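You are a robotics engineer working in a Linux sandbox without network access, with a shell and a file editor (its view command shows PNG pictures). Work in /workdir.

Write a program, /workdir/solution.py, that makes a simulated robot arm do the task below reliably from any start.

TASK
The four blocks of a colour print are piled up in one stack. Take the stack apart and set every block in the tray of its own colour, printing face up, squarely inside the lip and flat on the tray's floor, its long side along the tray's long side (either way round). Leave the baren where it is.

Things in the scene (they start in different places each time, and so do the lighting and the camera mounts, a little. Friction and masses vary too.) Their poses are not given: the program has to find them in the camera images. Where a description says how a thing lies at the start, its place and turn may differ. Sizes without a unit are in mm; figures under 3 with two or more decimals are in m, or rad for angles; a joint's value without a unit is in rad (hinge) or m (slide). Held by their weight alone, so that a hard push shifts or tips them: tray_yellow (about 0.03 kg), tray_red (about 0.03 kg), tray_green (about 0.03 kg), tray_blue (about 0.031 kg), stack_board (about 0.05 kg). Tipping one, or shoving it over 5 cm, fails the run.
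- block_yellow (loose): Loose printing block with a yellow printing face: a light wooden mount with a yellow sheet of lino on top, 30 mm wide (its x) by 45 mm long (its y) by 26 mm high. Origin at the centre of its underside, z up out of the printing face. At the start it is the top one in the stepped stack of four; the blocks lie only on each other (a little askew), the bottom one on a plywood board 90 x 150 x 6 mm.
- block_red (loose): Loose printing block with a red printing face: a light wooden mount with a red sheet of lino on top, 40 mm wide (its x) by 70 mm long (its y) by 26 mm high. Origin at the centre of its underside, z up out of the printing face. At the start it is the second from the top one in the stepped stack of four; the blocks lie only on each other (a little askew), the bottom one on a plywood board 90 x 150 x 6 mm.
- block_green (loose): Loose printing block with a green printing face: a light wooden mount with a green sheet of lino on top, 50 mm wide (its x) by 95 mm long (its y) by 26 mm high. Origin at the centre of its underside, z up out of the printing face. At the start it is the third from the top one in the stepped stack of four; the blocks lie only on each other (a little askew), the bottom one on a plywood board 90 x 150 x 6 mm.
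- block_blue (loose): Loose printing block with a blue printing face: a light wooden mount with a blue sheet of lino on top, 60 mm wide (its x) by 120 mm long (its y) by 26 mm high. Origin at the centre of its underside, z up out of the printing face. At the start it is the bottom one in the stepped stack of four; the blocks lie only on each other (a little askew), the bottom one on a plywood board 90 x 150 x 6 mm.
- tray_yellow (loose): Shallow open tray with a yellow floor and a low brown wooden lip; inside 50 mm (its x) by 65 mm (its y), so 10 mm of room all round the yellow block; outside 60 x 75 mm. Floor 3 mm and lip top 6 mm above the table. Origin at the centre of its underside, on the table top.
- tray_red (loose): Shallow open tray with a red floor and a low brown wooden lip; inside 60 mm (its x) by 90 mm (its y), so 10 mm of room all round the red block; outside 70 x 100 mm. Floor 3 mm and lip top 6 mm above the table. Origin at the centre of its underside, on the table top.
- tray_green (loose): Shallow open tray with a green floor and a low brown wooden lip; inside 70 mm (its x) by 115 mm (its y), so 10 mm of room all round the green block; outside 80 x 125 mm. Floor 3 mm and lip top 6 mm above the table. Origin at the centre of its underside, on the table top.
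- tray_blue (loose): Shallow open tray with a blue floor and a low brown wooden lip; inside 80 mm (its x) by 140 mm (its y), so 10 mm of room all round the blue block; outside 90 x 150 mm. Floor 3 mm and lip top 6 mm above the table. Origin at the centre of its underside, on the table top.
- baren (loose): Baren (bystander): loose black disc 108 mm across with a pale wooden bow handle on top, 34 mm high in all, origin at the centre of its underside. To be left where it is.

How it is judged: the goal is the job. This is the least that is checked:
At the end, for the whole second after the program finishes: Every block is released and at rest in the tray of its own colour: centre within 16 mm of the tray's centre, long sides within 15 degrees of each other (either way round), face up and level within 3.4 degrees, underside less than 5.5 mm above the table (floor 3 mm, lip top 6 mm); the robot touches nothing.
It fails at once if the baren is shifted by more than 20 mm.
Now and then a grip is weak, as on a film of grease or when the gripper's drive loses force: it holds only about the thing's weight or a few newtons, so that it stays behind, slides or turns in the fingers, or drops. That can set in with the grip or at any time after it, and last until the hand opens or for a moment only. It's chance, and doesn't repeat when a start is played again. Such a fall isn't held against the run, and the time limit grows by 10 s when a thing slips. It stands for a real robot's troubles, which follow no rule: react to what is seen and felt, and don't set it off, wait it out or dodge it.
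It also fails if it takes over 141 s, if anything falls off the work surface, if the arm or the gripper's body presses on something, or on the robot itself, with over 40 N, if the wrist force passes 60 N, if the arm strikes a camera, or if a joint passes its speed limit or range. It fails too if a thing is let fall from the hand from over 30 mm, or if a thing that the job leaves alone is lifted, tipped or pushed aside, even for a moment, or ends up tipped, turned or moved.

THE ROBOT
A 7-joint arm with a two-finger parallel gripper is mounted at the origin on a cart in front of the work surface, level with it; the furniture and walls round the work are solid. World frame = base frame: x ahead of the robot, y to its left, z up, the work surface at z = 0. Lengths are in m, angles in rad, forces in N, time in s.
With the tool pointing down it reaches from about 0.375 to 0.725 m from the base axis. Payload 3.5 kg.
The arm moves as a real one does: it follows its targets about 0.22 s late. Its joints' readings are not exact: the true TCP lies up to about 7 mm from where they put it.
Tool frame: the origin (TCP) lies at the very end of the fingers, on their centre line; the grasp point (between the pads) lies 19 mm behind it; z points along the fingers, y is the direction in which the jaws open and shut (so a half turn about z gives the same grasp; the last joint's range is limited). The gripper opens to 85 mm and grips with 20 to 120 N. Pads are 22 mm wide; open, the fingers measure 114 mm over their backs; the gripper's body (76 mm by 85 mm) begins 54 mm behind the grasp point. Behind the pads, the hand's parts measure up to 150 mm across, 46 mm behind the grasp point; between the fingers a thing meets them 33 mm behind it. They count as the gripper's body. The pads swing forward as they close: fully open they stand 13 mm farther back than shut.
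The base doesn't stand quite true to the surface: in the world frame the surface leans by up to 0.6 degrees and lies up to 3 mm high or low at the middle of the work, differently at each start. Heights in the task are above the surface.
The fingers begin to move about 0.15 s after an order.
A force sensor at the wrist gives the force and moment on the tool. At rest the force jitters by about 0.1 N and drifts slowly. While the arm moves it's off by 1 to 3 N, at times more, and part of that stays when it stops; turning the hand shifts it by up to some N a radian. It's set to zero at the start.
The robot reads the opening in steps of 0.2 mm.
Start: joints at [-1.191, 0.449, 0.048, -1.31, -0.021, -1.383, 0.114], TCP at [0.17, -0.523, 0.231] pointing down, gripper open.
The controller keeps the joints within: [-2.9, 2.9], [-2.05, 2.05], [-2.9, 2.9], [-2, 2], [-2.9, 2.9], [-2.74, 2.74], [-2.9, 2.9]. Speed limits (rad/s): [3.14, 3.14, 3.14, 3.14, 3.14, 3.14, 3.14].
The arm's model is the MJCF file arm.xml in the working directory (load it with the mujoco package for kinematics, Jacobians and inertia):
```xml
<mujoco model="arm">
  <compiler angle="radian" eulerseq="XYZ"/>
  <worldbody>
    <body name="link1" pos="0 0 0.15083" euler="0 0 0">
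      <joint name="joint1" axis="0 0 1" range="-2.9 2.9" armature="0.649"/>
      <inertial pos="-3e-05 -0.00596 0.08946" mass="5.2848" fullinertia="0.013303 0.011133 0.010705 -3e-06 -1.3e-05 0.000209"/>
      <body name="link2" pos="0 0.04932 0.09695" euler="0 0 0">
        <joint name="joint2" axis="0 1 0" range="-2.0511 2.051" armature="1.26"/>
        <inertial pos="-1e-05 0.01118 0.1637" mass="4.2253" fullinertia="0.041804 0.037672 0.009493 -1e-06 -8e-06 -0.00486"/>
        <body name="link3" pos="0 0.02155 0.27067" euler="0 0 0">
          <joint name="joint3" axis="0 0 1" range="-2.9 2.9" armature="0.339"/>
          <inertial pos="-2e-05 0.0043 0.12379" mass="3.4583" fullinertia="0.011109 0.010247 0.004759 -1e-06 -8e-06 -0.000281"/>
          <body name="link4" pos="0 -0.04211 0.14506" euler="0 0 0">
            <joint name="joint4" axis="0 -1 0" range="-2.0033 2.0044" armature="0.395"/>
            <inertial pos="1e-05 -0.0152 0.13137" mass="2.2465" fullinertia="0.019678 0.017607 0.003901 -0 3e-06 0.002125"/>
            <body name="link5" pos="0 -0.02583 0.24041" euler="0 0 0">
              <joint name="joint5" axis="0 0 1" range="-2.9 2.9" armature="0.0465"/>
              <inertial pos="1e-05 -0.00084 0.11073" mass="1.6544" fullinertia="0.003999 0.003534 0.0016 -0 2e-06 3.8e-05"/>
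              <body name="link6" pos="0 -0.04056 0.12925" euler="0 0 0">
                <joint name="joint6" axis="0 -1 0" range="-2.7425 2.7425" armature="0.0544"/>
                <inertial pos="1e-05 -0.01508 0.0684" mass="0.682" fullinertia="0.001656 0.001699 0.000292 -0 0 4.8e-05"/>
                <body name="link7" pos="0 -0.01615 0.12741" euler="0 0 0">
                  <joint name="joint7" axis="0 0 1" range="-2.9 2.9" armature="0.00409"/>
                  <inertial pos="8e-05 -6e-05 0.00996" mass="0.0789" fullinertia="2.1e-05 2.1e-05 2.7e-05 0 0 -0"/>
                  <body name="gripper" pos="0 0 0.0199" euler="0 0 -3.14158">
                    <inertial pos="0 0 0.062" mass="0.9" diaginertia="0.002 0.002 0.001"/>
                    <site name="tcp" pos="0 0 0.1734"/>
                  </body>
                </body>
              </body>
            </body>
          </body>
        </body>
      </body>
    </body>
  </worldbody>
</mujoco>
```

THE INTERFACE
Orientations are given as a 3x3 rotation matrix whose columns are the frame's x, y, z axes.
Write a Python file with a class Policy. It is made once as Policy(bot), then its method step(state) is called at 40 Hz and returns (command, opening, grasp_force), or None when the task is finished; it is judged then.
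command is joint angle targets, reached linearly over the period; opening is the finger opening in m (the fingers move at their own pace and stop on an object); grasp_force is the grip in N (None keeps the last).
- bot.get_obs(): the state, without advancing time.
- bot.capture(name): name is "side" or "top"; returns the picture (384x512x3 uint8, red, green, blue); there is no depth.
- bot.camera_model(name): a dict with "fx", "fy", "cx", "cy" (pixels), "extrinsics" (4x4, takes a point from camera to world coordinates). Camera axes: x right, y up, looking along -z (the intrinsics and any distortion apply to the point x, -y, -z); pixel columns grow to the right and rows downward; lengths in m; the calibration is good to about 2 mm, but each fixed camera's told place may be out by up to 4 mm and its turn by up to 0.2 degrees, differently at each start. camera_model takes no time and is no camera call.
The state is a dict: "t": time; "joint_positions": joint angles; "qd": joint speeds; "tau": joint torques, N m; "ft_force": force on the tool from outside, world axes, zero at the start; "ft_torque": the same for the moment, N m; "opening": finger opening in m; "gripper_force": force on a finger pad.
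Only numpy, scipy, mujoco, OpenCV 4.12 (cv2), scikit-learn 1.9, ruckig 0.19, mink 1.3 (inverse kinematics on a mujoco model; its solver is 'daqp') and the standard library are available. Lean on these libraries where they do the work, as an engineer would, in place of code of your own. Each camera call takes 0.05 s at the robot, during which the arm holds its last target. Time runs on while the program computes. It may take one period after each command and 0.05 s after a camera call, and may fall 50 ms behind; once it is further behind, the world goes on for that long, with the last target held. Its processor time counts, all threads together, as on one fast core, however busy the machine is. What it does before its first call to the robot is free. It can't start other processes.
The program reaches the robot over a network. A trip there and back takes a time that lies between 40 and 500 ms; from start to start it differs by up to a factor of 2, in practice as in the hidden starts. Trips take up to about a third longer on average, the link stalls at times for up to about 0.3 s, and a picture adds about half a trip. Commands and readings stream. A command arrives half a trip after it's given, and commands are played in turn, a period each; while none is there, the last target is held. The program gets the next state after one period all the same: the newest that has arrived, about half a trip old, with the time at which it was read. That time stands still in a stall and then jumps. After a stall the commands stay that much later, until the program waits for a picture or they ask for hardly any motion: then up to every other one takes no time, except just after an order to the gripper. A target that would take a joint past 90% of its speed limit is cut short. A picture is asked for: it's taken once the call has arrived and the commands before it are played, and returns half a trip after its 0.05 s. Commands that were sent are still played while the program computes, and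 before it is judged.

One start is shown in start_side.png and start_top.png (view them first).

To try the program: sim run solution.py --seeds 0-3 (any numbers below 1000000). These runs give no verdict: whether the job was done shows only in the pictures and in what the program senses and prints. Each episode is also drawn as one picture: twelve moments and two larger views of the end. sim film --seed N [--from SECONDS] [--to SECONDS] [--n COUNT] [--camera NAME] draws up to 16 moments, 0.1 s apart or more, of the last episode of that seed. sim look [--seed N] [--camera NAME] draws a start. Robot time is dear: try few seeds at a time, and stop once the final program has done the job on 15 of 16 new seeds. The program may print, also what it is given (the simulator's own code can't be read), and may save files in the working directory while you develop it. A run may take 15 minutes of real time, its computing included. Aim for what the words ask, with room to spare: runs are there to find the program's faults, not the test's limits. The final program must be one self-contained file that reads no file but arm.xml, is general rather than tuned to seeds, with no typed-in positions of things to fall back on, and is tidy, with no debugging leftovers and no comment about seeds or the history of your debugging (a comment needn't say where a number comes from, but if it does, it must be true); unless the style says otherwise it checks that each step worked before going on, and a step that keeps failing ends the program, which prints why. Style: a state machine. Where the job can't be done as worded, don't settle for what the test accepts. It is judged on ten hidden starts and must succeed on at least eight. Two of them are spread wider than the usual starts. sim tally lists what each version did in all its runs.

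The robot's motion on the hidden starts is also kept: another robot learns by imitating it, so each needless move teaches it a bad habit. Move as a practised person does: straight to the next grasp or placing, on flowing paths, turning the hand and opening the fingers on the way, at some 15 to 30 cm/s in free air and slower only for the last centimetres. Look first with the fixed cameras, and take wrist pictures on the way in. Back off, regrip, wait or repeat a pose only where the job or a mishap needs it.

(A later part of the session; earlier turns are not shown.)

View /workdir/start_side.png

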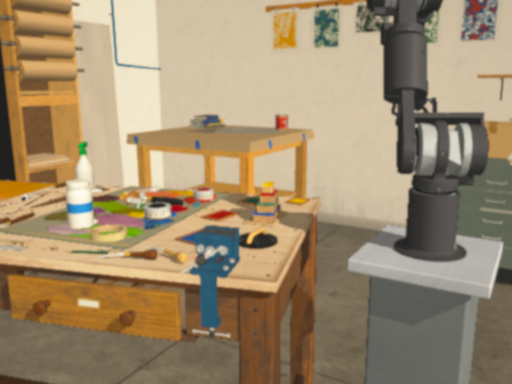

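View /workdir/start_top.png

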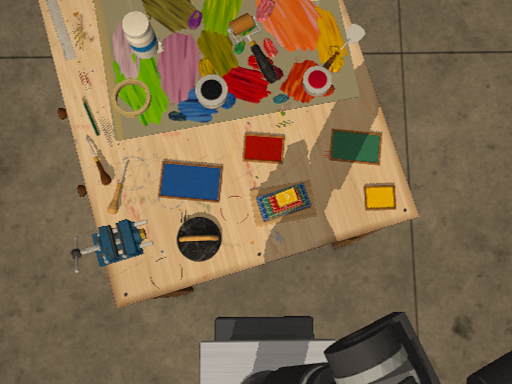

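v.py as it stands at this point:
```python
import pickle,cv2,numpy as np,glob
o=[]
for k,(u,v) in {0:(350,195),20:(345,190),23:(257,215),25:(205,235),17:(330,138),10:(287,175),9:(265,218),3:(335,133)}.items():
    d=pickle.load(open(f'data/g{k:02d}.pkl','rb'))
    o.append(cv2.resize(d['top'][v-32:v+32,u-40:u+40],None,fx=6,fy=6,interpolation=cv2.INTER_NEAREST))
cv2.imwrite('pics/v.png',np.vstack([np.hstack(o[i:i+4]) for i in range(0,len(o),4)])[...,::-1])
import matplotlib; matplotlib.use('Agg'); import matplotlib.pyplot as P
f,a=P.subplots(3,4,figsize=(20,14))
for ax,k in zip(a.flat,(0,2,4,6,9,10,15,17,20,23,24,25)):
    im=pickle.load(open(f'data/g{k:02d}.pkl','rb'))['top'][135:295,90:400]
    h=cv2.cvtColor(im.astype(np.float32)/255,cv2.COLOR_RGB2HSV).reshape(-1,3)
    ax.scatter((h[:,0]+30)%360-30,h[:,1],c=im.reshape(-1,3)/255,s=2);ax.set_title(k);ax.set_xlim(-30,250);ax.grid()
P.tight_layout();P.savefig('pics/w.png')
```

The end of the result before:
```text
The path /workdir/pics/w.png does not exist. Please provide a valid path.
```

```bash
cd /workdir; cat > v.py <<'E'
import pickle,cv2,numpy as np,glob
o=[]
for k in (0,2,4,6,9,10,15,17,20,23,24,25):
    im=pickle.load(open(f'data/g{k:02d}.pkl','rb'))['top'][135:295,90:400].astype(np.float32)
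    t=np.median(im[10:110,40:280].reshape(-1,3),0); print(k,t)
    w=im/t*np.array([200,185,140],np.float32)
    h=cv2.cvtColor(w.astype(np.float32)/255,cv2.COLOR_RGB2HSV).reshape(-1,3)
    c=np.full((400,600,3),255,np.uint8)
    for g in range(0,300,30): cv2.line(c,(g*2,0),(g*2,400),(200,200,200))
    for g in range(0,400,40): cv2.line(c,(0,g),(600,g),(200,200,200))
    x=(((h[:,0]+30)%360)*2).astype(int).clip(0,598);y=((1-h[:,1])*400).astype(int).clip(0,398)
    for a in (0,1):
      for b in (0,1): c[y+a,x+b]=im.reshape(-1,3)
    cv2.putText(c,str(k),(5,390),0,1,(0,0,0),2);o.append(c)
cv2.imwrite('pics/v.png',np.vstack([np.hstack(o[i:i+3]) for i in range(0,len(o),3)])[...,::-1])
E
python3 v.py
```

View /workdir/pics/v.png

```text
0 [216. 178. 120.]
2 [218. 180. 135.]
4 [189. 201. 154.]
6 [174. 178. 145.]
9 [199. 214. 149.]
10 [227. 188. 133.]
15 [196. 204. 164.]
17 [180. 165. 110.]
20 [201. 165. 118.]
23 [198. 155. 107.]
24 [177. 182. 161.]
25 [218. 179. 130.]
```

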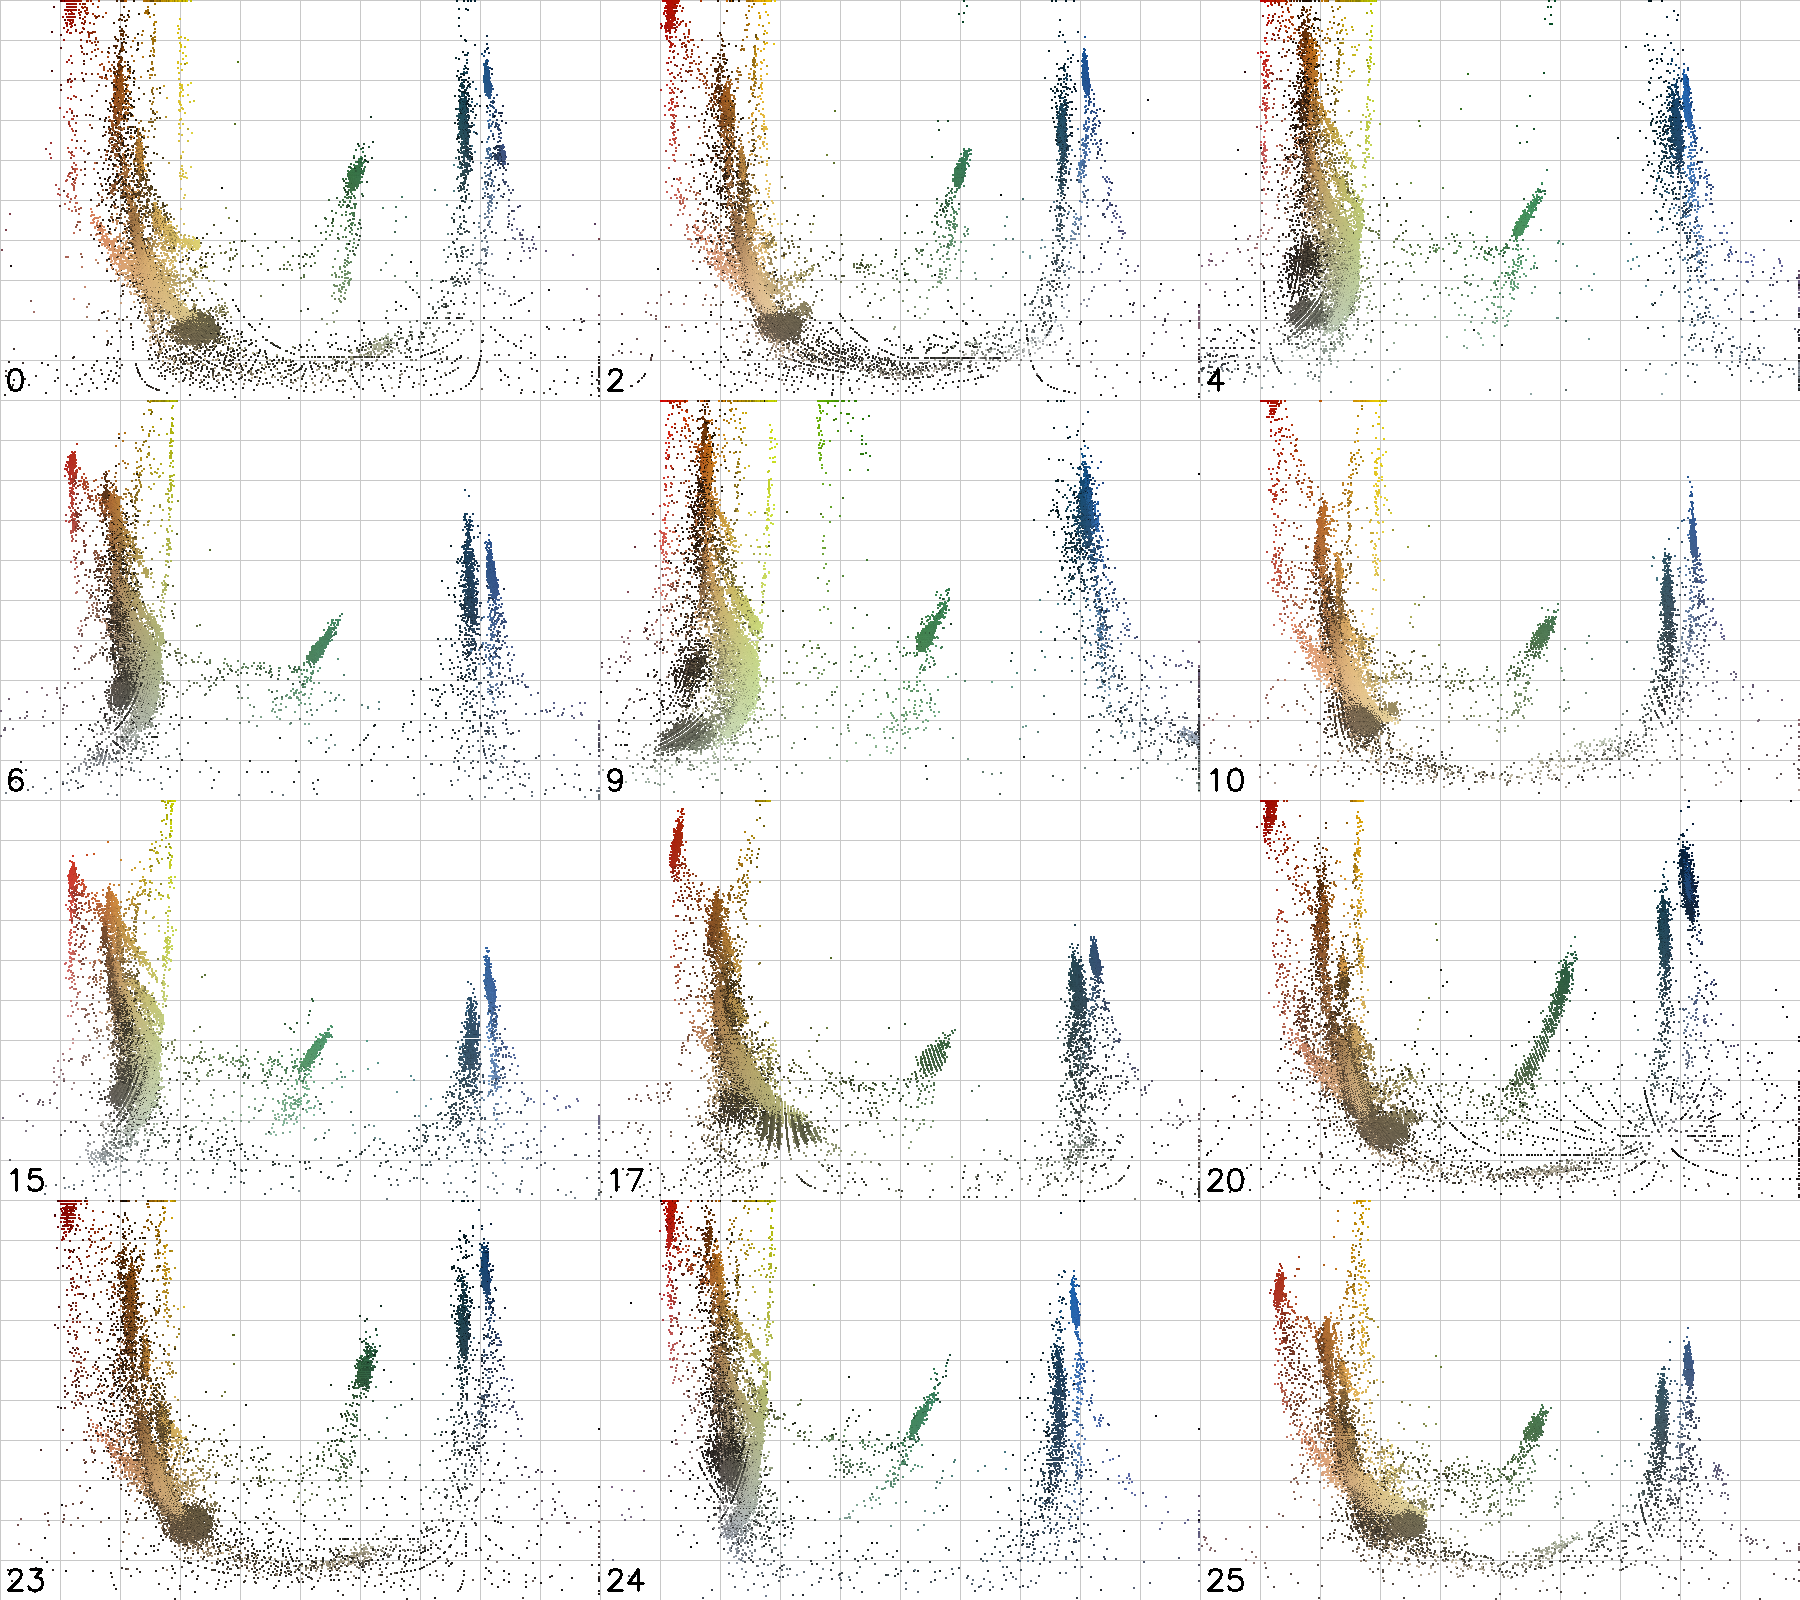

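```bash
cd /workdir; cat > vis.py <<'E'
import cv2, numpy as np
from scipy.optimize import least_squares
cv2.setNumThreads(1)
COLOURS = ("yellow", "red", "green", "blue")
BLOCK = {"yellow": (0.030, 0.045), "red": (0.040, 0.070), "green": (0.050, 0.095), "blue": (0.060, 0.120)}
BLOCK_H=0.026; BOARD_H=0.006; FLOOR_H=0.003; LIP_H=0.006; LIP_W=0.005; ROOM=0.010; LINO=0.004
HUES = {"yellow": (39, 75, 0.70), "red": (-20, 16, 0.45), "green": (100, 175, 0.20), "blue": (190, 245, 0.28), "lip": (17, 38, 0.48)}
TABLE_RGB=np.array([200,185,140.])
def axes(yaw):
    c,s=np.cos(yaw),np.sin(yaw); return np.array([[c,-s],[s,c]])
class Camera:
    def __init__(s,m):
        s.R=np.array(m['extrinsics'])[:3,:3]*[1,-1,-1]; s.pos=np.array(m['extrinsics'])[:3,3]
        s.f=np.array([m['fx'],m['fy']]); s.c=np.array([m['cx'],m['cy']])
    def project(s,p):
        q=(p-s.pos)@s.R; return q[...,:2]/q[...,2:]*s.f+s.c
def at_height(xy,z): return np.concatenate([xy,np.broadcast_to(z,xy.shape[:-1])[...,None]],-1)
def ramp(x,w): return np.clip(0.5+x/w,0,1)
class View:
    def __init__(s,cam,img,gain=None):
        s.cam=cam; s.rgb=img.astype(np.float32)
        if gain is None:
            g=np.stack(np.meshgrid(np.linspace(.4,.62,40),np.linspace(-.25,.3,80)),-1)
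            gain=TABLE_RGB/np.median(s.sample(at_height(g,0.)).reshape(-1,3),0)
        s.gain=gain; s.rgb*=(gain/255).astype(np.float32)
    def sample(s,p):
        uv=s.cam.project(p).astype(np.float32)
        return cv2.remap(s.rgb,uv,None,cv2.INTER_LINEAR)
def member(rgb,name):
    h,sat,v=cv2.split(cv2.cvtColor(rgb,cv2.COLOR_RGB2HSV)); lo,hi,smin=HUES[name]
    h=(h+60)%360-60
    return ramp(h-lo,6)*ramp(hi-h,6)*ramp(sat-smin,.15)*ramp(v-.08,.05)
def bare(rgb):
    h,sat,v=cv2.split(cv2.cvtColor(rgb,cv2.COLOR_RGB2HSV))
    return ramp(h-25,6)*ramp(70-h,6)*ramp(.5-sat,.1)*ramp(sat-.12,.1)*ramp(v-.45,.2)
CELL=0.0025
def grid(centre,half):
    n=np.round(np.asarray(half)/CELL).astype(int)
    return centre+CELL*np.stack(np.meshgrid(np.arange(-n[0],n[0]+1),np.arange(-n[1],n[1]+1),indexing='ij'),-1)
def outside(xy,pose,size):
    return (np.abs((xy-pose[:2])@axes(pose[2]))-np.asarray(size)/2).max(-1)
def search(cells,layers,size,yaws):
    """layers: (map, lo, hi, weight)"""
    r=np.hypot(*size)/2+0.012; k=grid(np.zeros(2),(r,r)); n=len(k)//2
    best=(-9,None)
    for yaw in yaws:
        d=outside(k,np.array([0,0,yaw]),size); sc=0
        for m,lo,hi in layers:
            w=(ramp(d-lo,CELL)*ramp(hi-d,CELL)).astype(np.float32)
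            sc=sc+cv2.filter2D(m,-1,w/w.sum(),borderType=cv2.BORDER_CONSTANT)
        i=np.unravel_index(sc.argmax(),sc.shape)
        if sc[i]>best[0]: best=(sc[i],np.r_[cells[i],yaw])
    return best
def outline(size,step=0.002,trim=0.003):
    P,N=[],[]
    for a in (0,1):
        t=np.arange(-size[1-a]/2+trim,size[1-a]/2-trim+1e-6,step); t-=t.mean()
        for sg in (-1,1):
            n=np.eye(2)[a]*sg
            P.append(n*size[a]/2+t[:,None]*np.eye(2)[1-a]); N.append(np.tile(n,(len(t),1)))
    return np.vstack(P),np.vstack(N)
def refine(view,name,pose,size,z,lip=False):
    P,N=outline(size); pose=np.array(pose)
    for reach in (0.006,0.004,0.004):
        s=np.arange(-reach,reach+1e-6,0.0005); R=axes(pose[2])
        rgb=view.sample(at_height(pose[:2]+(P[:,None]+s[:,None]*N[:,None])@R.T,z))
        m=member(rgb,name)
        fall=(m[:,:-1]>=.5)&(m[:,1:]<.5)
        i=fall.shape[1]-1-fall[:,::-1].argmax(1); r=np.arange(len(i))
        ok=fall.any(1)&(m[:,-1]<.5)
        if lip: ok&=(member(rgb,'lip')*(s>s[i][:,None])).max(1)>.5
        if ok.sum()<10: return pose,0.
        d=(s[i]+0.0005*(m[r,i]-.5)/np.maximum(m[r,i]-m[r,i+1],1e-6))[ok]
        A=np.c_[N,(P[:,0]*N[:,1]-P[:,1]*N[:,0])/0.03,np.ones(len(P))][ok]
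        prior=np.diag([.1,.1,.1,2.])
        f=least_squares(lambda x:np.r_[A@x-d*1e3,prior@x],np.zeros(4),lambda x:np.r_[A,prior],loss='cauchy',f_scale=.8)
        x=f.x/1e3
        pose+=np.r_[R@x[:2],x[2]/0.03]
    refine.grow=x[3]
    return pose,np.sum(np.abs(f.fun[:-4])<1.5)/len(P)
WORK=(np.array([.52,.03]),(.28,.45))
YAWS=np.radians(np.arange(-90,90,6))
def blobs(cells,m,area,size):
    n,lab,st,_=cv2.connectedComponentsWithStats((m>.5).astype(np.uint8))
    pad=8
    for x,y,w,h,a in st[1:]:
        if a*CELL**2>area: yield np.s_[max(y-pad,0):y+h+pad,max(x-pad,0):x+w+pad]
def find_tray(view,c):
    size=np.array(BLOCK[c])+2*ROOM; z=(FLOOR_H+LIP_H)/2
    cells=grid(*WORK); rgb=view.sample(at_height(cells,z))
    ink,lip,tab=member(rgb,c),member(rgb,'lip'),bare(rgb)
    res=[]
    for roi in blobs(cells,ink,.15*size.prod(),size):
        sc,pose=search(cells[roi],[((.5*ink-2*tab)[roi],-1,-.001),((lip-ink*.3)[roi],0,LIP_W),(ink[roi]*.5,-.005,0)],size,YAWS)
        p,q=refine(view,c,pose,size,z,True)
        res.append((sc+q,sc,q,p))
    res.sort(key=lambda r:-r[0]); return res
def find_stack(view):
    cells=grid(*WORK); sc=1
    tops={c:BOARD_H+BLOCK_H*(4-i)-LINO/2 for i,c in enumerate(COLOURS)}
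    for c in COLOURS:
        m=member(view.sample(at_height(cells,tops[c])),c)
        k=int((BLOCK[c][0] if c=='yellow' else BLOCK[c][1])/CELL)|1
        b=cv2.blur(m,(k,k))
        sc=sc*(b if c=='yellow' else np.minimum(b,.06)/.06)
    ctr=cells[np.unravel_index(sc.argmax(),sc.shape)]
    out={}
    for c in COLOURS:
        cells=grid(ctr,(.085,.085)); m=member(view.sample(at_height(cells,tops[c])),c); rgb=view.sample(at_height(cells,tops[c]))
        s,p=search(cells,[(m,-1,0),(m,-.006,0),(-m,0.001,.007)],BLOCK[c],YAWS)
        p,q=refine(view,c,p,BLOCK[c],tops[c]); out[c]=(p,q,tops[c],refine.grow)
        ctr=p[:2]
    return sc.max(),out
E
cat > tv.py <<'E'
import pickle,glob,time
from vis import *
o=[]
for f in sorted(glob.glob('data/g*.pkl')):
    d=pickle.load(open(f,'rb')); cam=Camera(d['top_m']); t=time.process_time(); v=View(cam,d['top']); v2=View(cam,d['top2'])
    im=cv2.resize(d['top'],None,fx=2,fy=2,interpolation=cv2.INTER_CUBIC)
    def draw(p,size,z):
        c=p[:2]+(np.array([[1,1],[1,-1],[-1,-1],[-1,1]])*size/2)@axes(p[2]).T
        cv2.polylines(im,[((cam.project(at_height(c,z))*2+.5)*16).astype(np.int32)],True,(255,255,255),1,cv2.LINE_AA,4)
    s=f[-7:-4]
    for c in COLOURS:
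        r=find_tray(v,c); draw(r[0][3],np.array(BLOCK[c])+.02,.0045)
        s+=f' {c[0]} {r[0][1]:.2f} {r[0][2]:.2f} ({r[1][0] if len(r)>1 else 0:.2f})'
    sc,st=find_stack(v); s+=f' | {sc:.2f}'
    for c,(p,q,z,g) in st.items(): draw(p,np.array(BLOCK[c]),z); s+=f' [{q:.2f} {g*1e3:.1f} {np.round((p-st["blue"][0])*[1e3,1e3,57.3]).astype(int)}]'
    print(s,np.round(st['blue'][0],2),f'{time.process_time()-t:.2f}')
    o.append(im[210:600,200:850])
while len(o)%3:o.append(o[0]*0)
for j in (0,1): cv2.imwrite(f'pics/v{j}.png',np.vstack([np.hstack(o[i:i+3]) for i in range(15*j,min(15*j+15,len(o)),3)])[...,::-1])
E
python3 tv.py
```

View /workdir/pics/v0.png

```text
g00 y 1.44 1.00 (0.83) r 1.60 1.00 (0.78) g 1.51 1.00 (0.06) b 1.46 1.00 (0.41) | 0.80 [0.98 0.3 [-1 -2  2]] [0.98 -0.9 [ 1 -2  1]] [0.68 -0.6 [-2  0  1]] [0.82 -0.8 [0 0 0]] [ 0.48 -0.22  0.23] 7.26
g01 y 1.48 1.00 (0.82) r 1.68 1.00 (0.75) g 1.48 1.00 (-0.00) b 1.45 1.00 (0.40) | 0.79 [0.92 0.6 [-2 -2  5]] [0.70 -0.3 [-2 -2  4]] [0.86 -0.3 [-1 -2  1]] [0.89 -0.4 [0 0 0]] [ 0.45  0.21 -0.01] 8.05
g02 y 0.98 0.69 (0.66) r 1.64 1.00 (0.79) g 1.42 1.00 (0.08) b 1.43 1.00 (0.41) | 0.75 [0.88 0.1 [2 4 2]] [0.75 -0.6 [ 0  4 -1]] [0.75 -0.4 [2 3 1]] [0.72 -0.6 [0 0 0]] [ 0.54  0.18 -0.2 ] 8.06
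g03 y 1.56 1.00 (0.72) r 1.61 1.00 (0.75) g 1.52 1.00 (0.15) b 1.26 0.83 (0.32) | 0.79 [0.98 0.1 [1 3 8]] [0.75 -0.2 [2 0 4]] [0.72 -1.0 [2 1 1]] [0.72 -1.1 [0 0 0]] [ 0.65 -0.18  0.07] 7.12
g04 y 1.63 1.00 (0.66) r 1.74 1.00 (0.79) g 1.62 1.00 (0.00) b 1.55 1.00 (0.39) | 0.74 [0.95 -0.3 [-2  1 -8]] [0.76 -0.1 [-3  2 -6]] [0.84 -1.0 [-3  1 -3]] [0.85 -1.1 [0 0 0]] [ 0.42  0.2  -0.17] 7.53
g05 y 1.68 1.00 (0.64) r 1.72 1.00 (0.79) g 1.55 1.00 (0.00) b 1.28 0.78 (0.36) | 0.75 [0.89 -0.4 [2 4 2]] [0.76 -0.4 [2 2 1]] [0.56 -1.3 [3 1 4]] [0.72 -1.1 [0 0 0]] [ 0.58 -0.03  0.41] 7.13
g06 y 1.43 0.84 (0.74) r 1.68 1.00 (0.78) g 1.52 1.00 (0.00) b 1.54 1.00 (0.37) | 0.68 [0.77 -0.5 [4 0 7]] [0.76 -0.5 [2 2 3]] [0.47 -1.0 [3 0 4]] [0.48 -2.0 [0 0 0]] [ 0.46  0.05 -0.03] 6.89
g07 y 1.63 1.00 (0.62) r 1.28 0.73 (0.77) g 1.67 1.00 (0.00) b 1.47 1.00 (0.40) | 0.70 [0.79 -0.7 [-6 -3 -1]] [0.79 0.2 [-4 -5 -6]] [0.70 -1.0 [-3 -3 -2]] [0.75 -0.7 [0 0 0]] [ 0.53 -0.21  0.02] 7.24
g08 y 1.69 1.00 (0.76) r 1.67 1.00 (0.75) g 1.54 1.00 (0.00) b 1.60 1.00 (0.39) | 0.68 [0.85 -0.3 [-3 -3 -4]] [0.87 -0.1 [-1 -2 -6]] [0.71 -0.7 [ 1  0 -3]] [0.74 -0.9 [0 0 0]] [ 0.46 -0.17  0.31] 7.07
g09 y 1.72 1.00 (0.78) r 1.61 1.00 (0.79) g 1.68 1.00 (0.00) b 1.44 1.00 (0.43) | 0.74 [0.95 -0.5 [-5 -1  4]] [0.94 -0.2 [-1 -3  0]] [0.63 -1.1 [ 0 -3 -4]] [0.76 -1.3 [0 0 0]] [ 0.46 -0.02  0.3 ] 6.83
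g10 y 1.47 1.00 (0.44) r 1.67 1.00 (0.79) g 1.47 1.00 (0.00) b 1.13 0.67 (0.28) | 0.75 [0.88 0.0 [-3  0 -5]] [0.75 -1.0 [-2 -2 -3]] [0.73 -1.0 [-2  1 -2]] [0.79 -1.1 [0 0 0]] [ 0.56 -0.08  0.51] 6.22
g11 y 1.44 1.00 (0.95) r 1.50 1.00 (0.79) g 1.45 1.00 (0.00) b 1.52 1.00 (0.40) | 0.78 [0.97 0.1 [-4 -5  2]] [0.77 -0.8 [-3 -2  3]] [0.75 -0.4 [ 0 -3 -1]] [0.79 -0.9 [0 0 0]] [ 0.5  -0.13  0.2 ] 6.93
g12 y 1.61 1.00 (1.05) r 1.57 1.00 (0.78) g 1.53 1.00 (0.24) b 1.50 1.00 (0.41) | 0.76 [0.97 0.2 [  2  -3 -10]] [0.77 0.2 [ 2 -2 -7]] [0.70 -1.1 [ 2  2 -3]] [0.73 -0.9 [0 0 0]] [ 0.56  0.2  -0.35] 7.44
g13 y 1.48 1.00 (0.56) r 1.58 1.00 (0.77) g 1.48 1.00 (0.08) b 1.06 0.68 (0.29) | 0.68 [0.86 -0.3 [ 4 -1  0]] [0.76 -0.7 [ 3 -1  0]] [0.73 -0.6 [ 2  0 -4]] [0.69 -1.5 [0 0 0]] [ 0.58 -0.06 -0.06] 6.74
g14 y 1.41 1.00 (0.60) r 1.72 1.00 (0.79) g 1.15 0.75 (0.00) b 1.49 1.00 (0.42) | 0.75 [0.77 0.4 [-4  2  0]] [0.69 -0.3 [-2  4  0]] [0.69 -0.5 [1 3 2]] [0.70 -0.4 [0 0 0]] [ 0.65 -0.15  0.37] 7.86
g15 y 1.59 1.00 (0.51) r 1.62 1.00 (0.79) g 1.34 0.86 (0.00) b 1.37 1.00 (0.17) | 0.58 [0.62 -0.7 [-1 -5 -2]] [0.82 -0.6 [ 0 -4 -6]] [0.62 -1.1 [ 2 -3 -1]] [0.66 -2.1 [0 0 0]] [ 0.44 -0.1   0.31] 6.98
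g16 y 1.69 1.00 (0.88) r 1.66 1.00 (0.79) g 1.68 1.00 (0.33) b 1.58 1.00 (0.39) | 0.68 [0.91 -0.5 [-24 -57  80]] [0.75 0.1 [-25 -56  79]] [0.61 -1.1 [-28 -58  75]] [0.19 -0.0 [0 0 0]] [ 0.37  0.32 -1.33] 8.01
g17 y 1.48 1.00 (0.69) r 1.52 0.94 (0.79) g 1.45 1.00 (0.00) b 1.50 1.00 (0.27) | 0.78 [0.89 -0.1 [3 1 0]] [0.74 -0.6 [4 0 3]] [0.60 -1.3 [3 0 1]] [0.67 -1.2 [0 0 0]] [ 0.62 -0.15  0.15] 6.58
g18 y 1.38 0.99 (0.73) r 1.49 1.00 (0.77) g 1.53 1.00 (0.13) b 1.47 1.00 (0.42) | 0.84 [0.97 0.2 [ 4 -1 -8]] [0.75 -0.7 [ 3  1 -5]] [0.71 -0.5 [ 2 -1 -2]] [0.72 -0.8 [0 0 0]] [ 0.5  -0.21  0.03] 8.23
g19 y 1.58 1.00 (0.77) r 1.60 1.00 (0.77) g 1.49 1.00 (-0.03) b 1.29 1.00 (0.25) | 0.75 [0.50 -0.0 [ 66  63 -29]] [0.89 -0.4 [-1 -3  3]] [0.77 -0.6 [-2 -3  0]] [0.98 -1.0 [0 0 0]] [ 0.47 -0.2   0.33] 7.78
g20 y 1.52 1.00 (0.36) r 1.67 1.00 (0.79) g 1.47 0.99 (0.00) b 1.28 0.83 (0.30) | 0.34 [0.73 -0.6 [-1  1  6]] [0.46 -1.2 [1 0 4]] [0.00 -1.2 [63 23  2]] [0.43 -1.7 [0 0 0]] [ 0.51 -0.22 -0.03] 6.34
g21 y 1.07 0.62 (0.71) r 1.57 1.00 (0.76) g 1.41 1.00 (0.00) b 1.55 1.00 (0.20) | 0.68 [0.79 -0.2 [-4 -3  6]] [0.75 -0.3 [-2  0  2]] [0.66 -0.5 [-1  2  0]] [0.63 -1.0 [0 0 0]] [ 0.52 -0.1  -0.14] 8.02
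g22 y 1.74 1.00 (0.52) r 1.73 1.00 (0.79) g 1.62 1.00 (0.00) b 1.56 1.00 (0.40) | 0.65 [0.77 -0.3 [ 2 -1  4]] [0.75 -0.1 [ 2 -2  0]] [0.54 -1.2 [ 1 -2  3]] [0.72 -1.3 [0 0 0]] [ 0.6  -0.04  0.35] 7.68
g23 y 1.28 0.97 (0.73) r 1.53 1.00 (0.78) g 1.36 1.00 (0.15) b 1.22 0.90 (0.41) | 0.80 [0.94 0.3 [-1  0 -3]] [0.75 -0.9 [-2  2 -3]] [0.93 -0.2 [ 0  3 -2]] [0.73 -1.0 [0 0 0]] [ 0.45 -0.01  0.44] 8.04
g24 y 1.63 1.00 (0.65) r 1.67 1.00 (0.91) g 1.53 1.00 (0.00) b 1.50 1.00 (0.16) | 0.79 [0.95 -0.2 [ 3 -6 -7]] [0.76 -0.5 [ 1 -4 -5]] [0.56 -1.6 [ 2 -3 -2]] [0.62 -1.2 [0 0 0]] [ 0.51 -0.1   0.03] 7.65
g25 y 1.47 1.00 (0.55) r 1.54 1.00 (0.79) g 1.34 1.00 (0.00) b 1.40 1.00 (0.30) | 0.66 [0.80 -0.4 [ 0 -3 -5]] [0.62 -1.7 [-1  1 -8]] [0.71 -1.1 [ 2  2 -3]] [0.60 -1.8 [0 0 0]] [ 0.4   0.13 -0.22] 7.26
```

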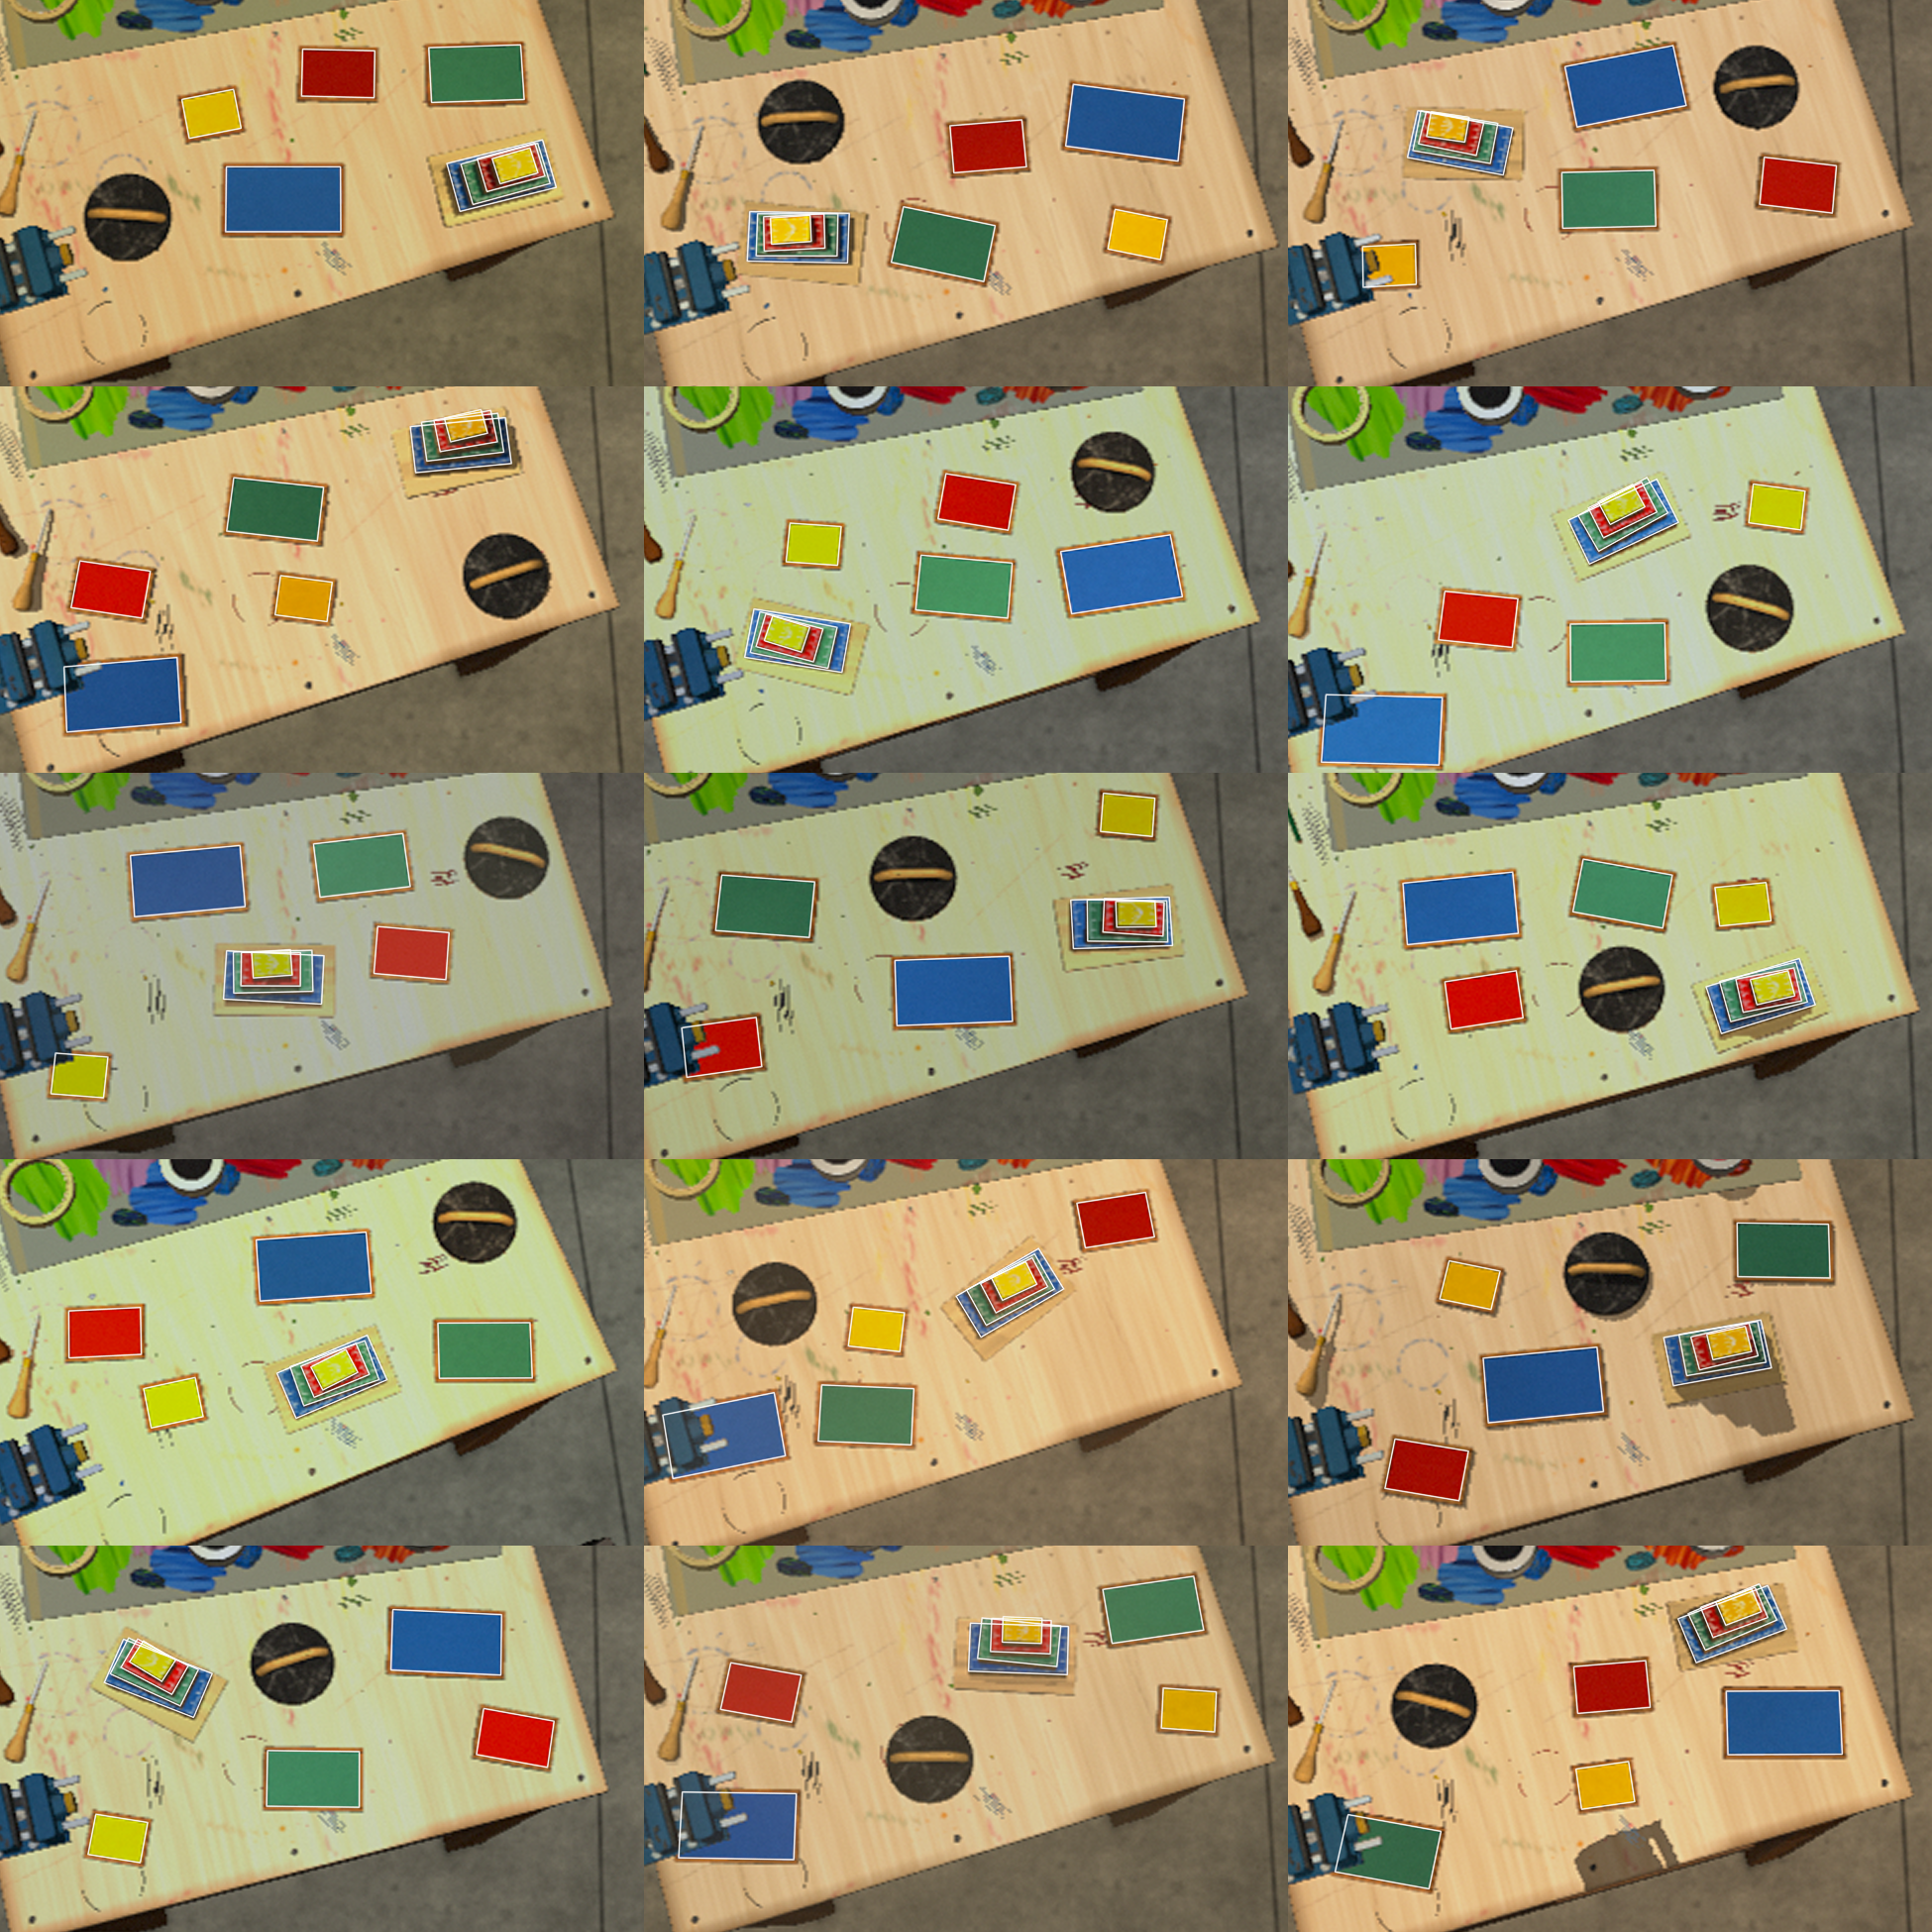

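```bash
cd /workdir; cat > probe.py <<'E'
import sys,os,pickle; sys.path.insert(0,'/workdir')
import mujoco,mink,numpy as np
from ruckig import Ruckig,InputParameter,Trajectory
from vis import *
DT=.025
def prof(d,v,a,j,vend=0):
    i=InputParameter(1); i.current_position=[0];i.target_position=[d];i.target_velocity=[vend];i.max_velocity=[v];i.max_acceleration=[a];i.max_jerk=[j]
    t=Trajectory(1); Ruckig(1).calculate(i,t)
    return np.array([t.at_time(min(x,t.duration))[0][0] for x in np.arange(0,t.duration+DT,DT)])
def down(yaw):
    c,s=np.cos(yaw),np.sin(yaw); y=np.array([c,s,0]); z=np.array([0,0,-1.]); return np.c_[np.cross(y,z),y,z]
class Policy:
    def __init__(s,bot):
        s.bot=bot; s.m=mujoco.MjModel.from_xml_path('arm.xml'); s.c=mink.Configuration(s.m); s.d=mujoco.MjData(s.m)
        s.task=mink.FrameTask('tcp','site',1.,.3); s.post=mink.PostureTask(s.m,[0,0,.02,0,0,0,0]); s.post.set_target(np.zeros(7)); s.post.gain=.02
        s.st=bot.get_obs(); s.q=s.st['joint_positions'].copy(); s.c.update(s.q); s.log=[]; s.pics=[]; s.open=.085
        s.cam=Camera(bot.camera_model('top')); s.g=s.run()
    def fk(s,q):
        s.d.qpos[:]=q; mujoco.mj_kinematics(s.m,s.d); R=s.d.site_xmat[0].reshape(3,3); return np.r_[s.d.site_xpos[0],np.arctan2(R[1,1],R[0,1])]
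    def go(s,p):
        s.p=np.array(p); s.task.set_target(mink.SE3.from_rotation_and_translation(mink.SO3.from_matrix(down(p[3])),s.p[:3]))
        for _ in range(2): s.c.integrate_inplace(mink.solve_ik(s.c,[s.task,s.post],DT,'daqp',damping=1e-6),DT)
        s.q=s.c.q
    def pic(s,tag): s.pics.append(dict(tag=tag,top=s.bot.capture('top'),side=s.bot.capture('side'),q=s.st['joint_positions'],p=s.p.copy(),t=s.st['t']))
    def move(s,goal,leave,arrive,opening=None,vend=0):
        p=s.p.copy(); goal=np.array(goal); goal[3]=p[3]+(goal[3]-p[3]+np.pi/2)%np.pi-np.pi/2
        top=max(leave,arrive,p[2])+.02
        up=prof(top-p[2],.2,.9,6); L=np.linalg.norm(goal[:2]-p[:2]); h=prof(L,.28,.8,5)/L; dn=prof(top-goal[2],.15,.4,4,vend)
        i1=np.searchsorted(up,leave-p[2]); i2=max(i1+len(h)-np.searchsorted(dn,top-arrive),len(up)//2)
        g=lambda a,i:a[min(max(i,0),len(a)-1)]
        for i in range(i2+len(dn)):
            x=p+(goal-p)*g(h,i-i1); x[2]=p[2]+g(up,i)-g(dn,i-i2); s.go(x)
            if opening and i>i1: s.open=opening
            yield
    def wait(s,t):
        for _ in range(int(t/DT)): yield
    def run(s):
        s.p=s.fk(s.q); print('start',s.p); s.pic('start'); v=View(s.cam,s.pics[0]['top'])
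        trays={c:find_tray(v,c)[0][3] for c in COLOURS}; st=find_stack(v)[1]; s.info=(trays,st)
        for k,c in enumerate(COLOURS):
            b=st[c][0]; zb=BOARD_H+BLOCK_H*(3-k); w=BLOCK[c][0]; back=(.0004,.0014,.003,.005)[k]; z=.011-back
            yield from s.move([b[0],b[1],zb+z,b[2]],.04,zb+BLOCK_H+.012,min(.085,w+.036))
            yield from s.wait(.4); s.pic('pre'+c); s.open=0
            yield from s.wait(1.0); s.pic('grip'+c)
            t=trays[c]
            yield from s.move([t[0],t[1],FLOOR_H+z+.008,t[2]],s.p[2]+.01,max(.04,.035+z),vend=.01)
            f0=None
            for i in range(80):
                s.go(s.p-[0,0,.01*DT,0]); yield
                if i==8: f0=s.st['ft_force'][2]
                if f0 is not None and s.st['ft_force'][2]-f0>3: break
            print(c,'touch',s.fk(s.st['joint_positions'])[2]-z-FLOOR_H,s.p[2]-z-FLOOR_H,s.st['opening'])
            yield from s.wait(.5); s.pic('down'+c); s.open=w+.018
            yield from s.wait(.6)
        yield from s.move([s.p[0]-.02,s.p[1]+(.2 if s.p[1]<0 else -.2),.12,s.p[3]],.04,.1); yield from s.wait(.4); s.pic('end')
    def step(s,st):
        s.st=st
        try: next(s.g)
        except StopIteration:
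            pickle.dump(dict(log=s.log,pics=s.pics,info=s.info,top_m=s.bot.camera_model('top'),side_m=s.bot.camera_model('side')),open(f'data/p{len([f for f in os.listdir("data") if f[0]=="p"]):02d}.pkl','wb')); return None
        s.log.append(dict(st,cmd=s.p.copy(),qc=s.q.copy(),tcp=s.fk(st['joint_positions']),oc=s.open))
        return s.q,s.open,40.
E
sim run probe.py --seeds 0; sim run probe.py --seeds 10; ls pics
```

```text
seed 0: stopped at 33.02 s: the force at the wrist passed 60 N (33.02 s, 3.94 s of it while the program computed)
  peaks (forces smoothed over 0.04 s; joint_speed as a share of its limit): {'wrist_N': 60.1, 'joint_speed': 0.29}
  printed:
    start [ 0.17308608 -0.52211552  0.23092216 -2.82511993]
    yellow touch -0.002159322834633769 -0.0050000000000000175 0.028730000000000002
    red touch -0.001120805829447429 -0.005750000000000018 0.038896
    green touch -0.0005838977686507167 -0.004999999999999995 0.048841
seed 0 drawn, picture: /workdir/pics/film_27_0.png
1 run
seed 10: ran (41.63 s, 2.76 s of it while the program computed)
  peaks (forces smoothed over 0.04 s; joint_speed as a share of its limit): {'wrist_N': 59.16, 'joint_speed': 0.43}
  printed:
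    start [ 0.17063784 -0.52190035  0.22877965 -2.8289868 ]
    yellow touch 0.0010646610883668648 -0.002000000000000015 0.028730000000000002
    red touch -0.0010002852924541885 -0.0040000000000000166 0.038675
    green touch 0.0021503404886027517 -0.0019999999999999922 0.048620000000000003
    blue touch 0.0030756717955906596 1.734723475976807e-18 0.058565
seed 10 drawn, picture: /workdir/pics/film_28_10.png
1 run
film_27_0.png
film_28_10.png
look_1.png
look_2.png
v.png
v0.png
v1.png
```

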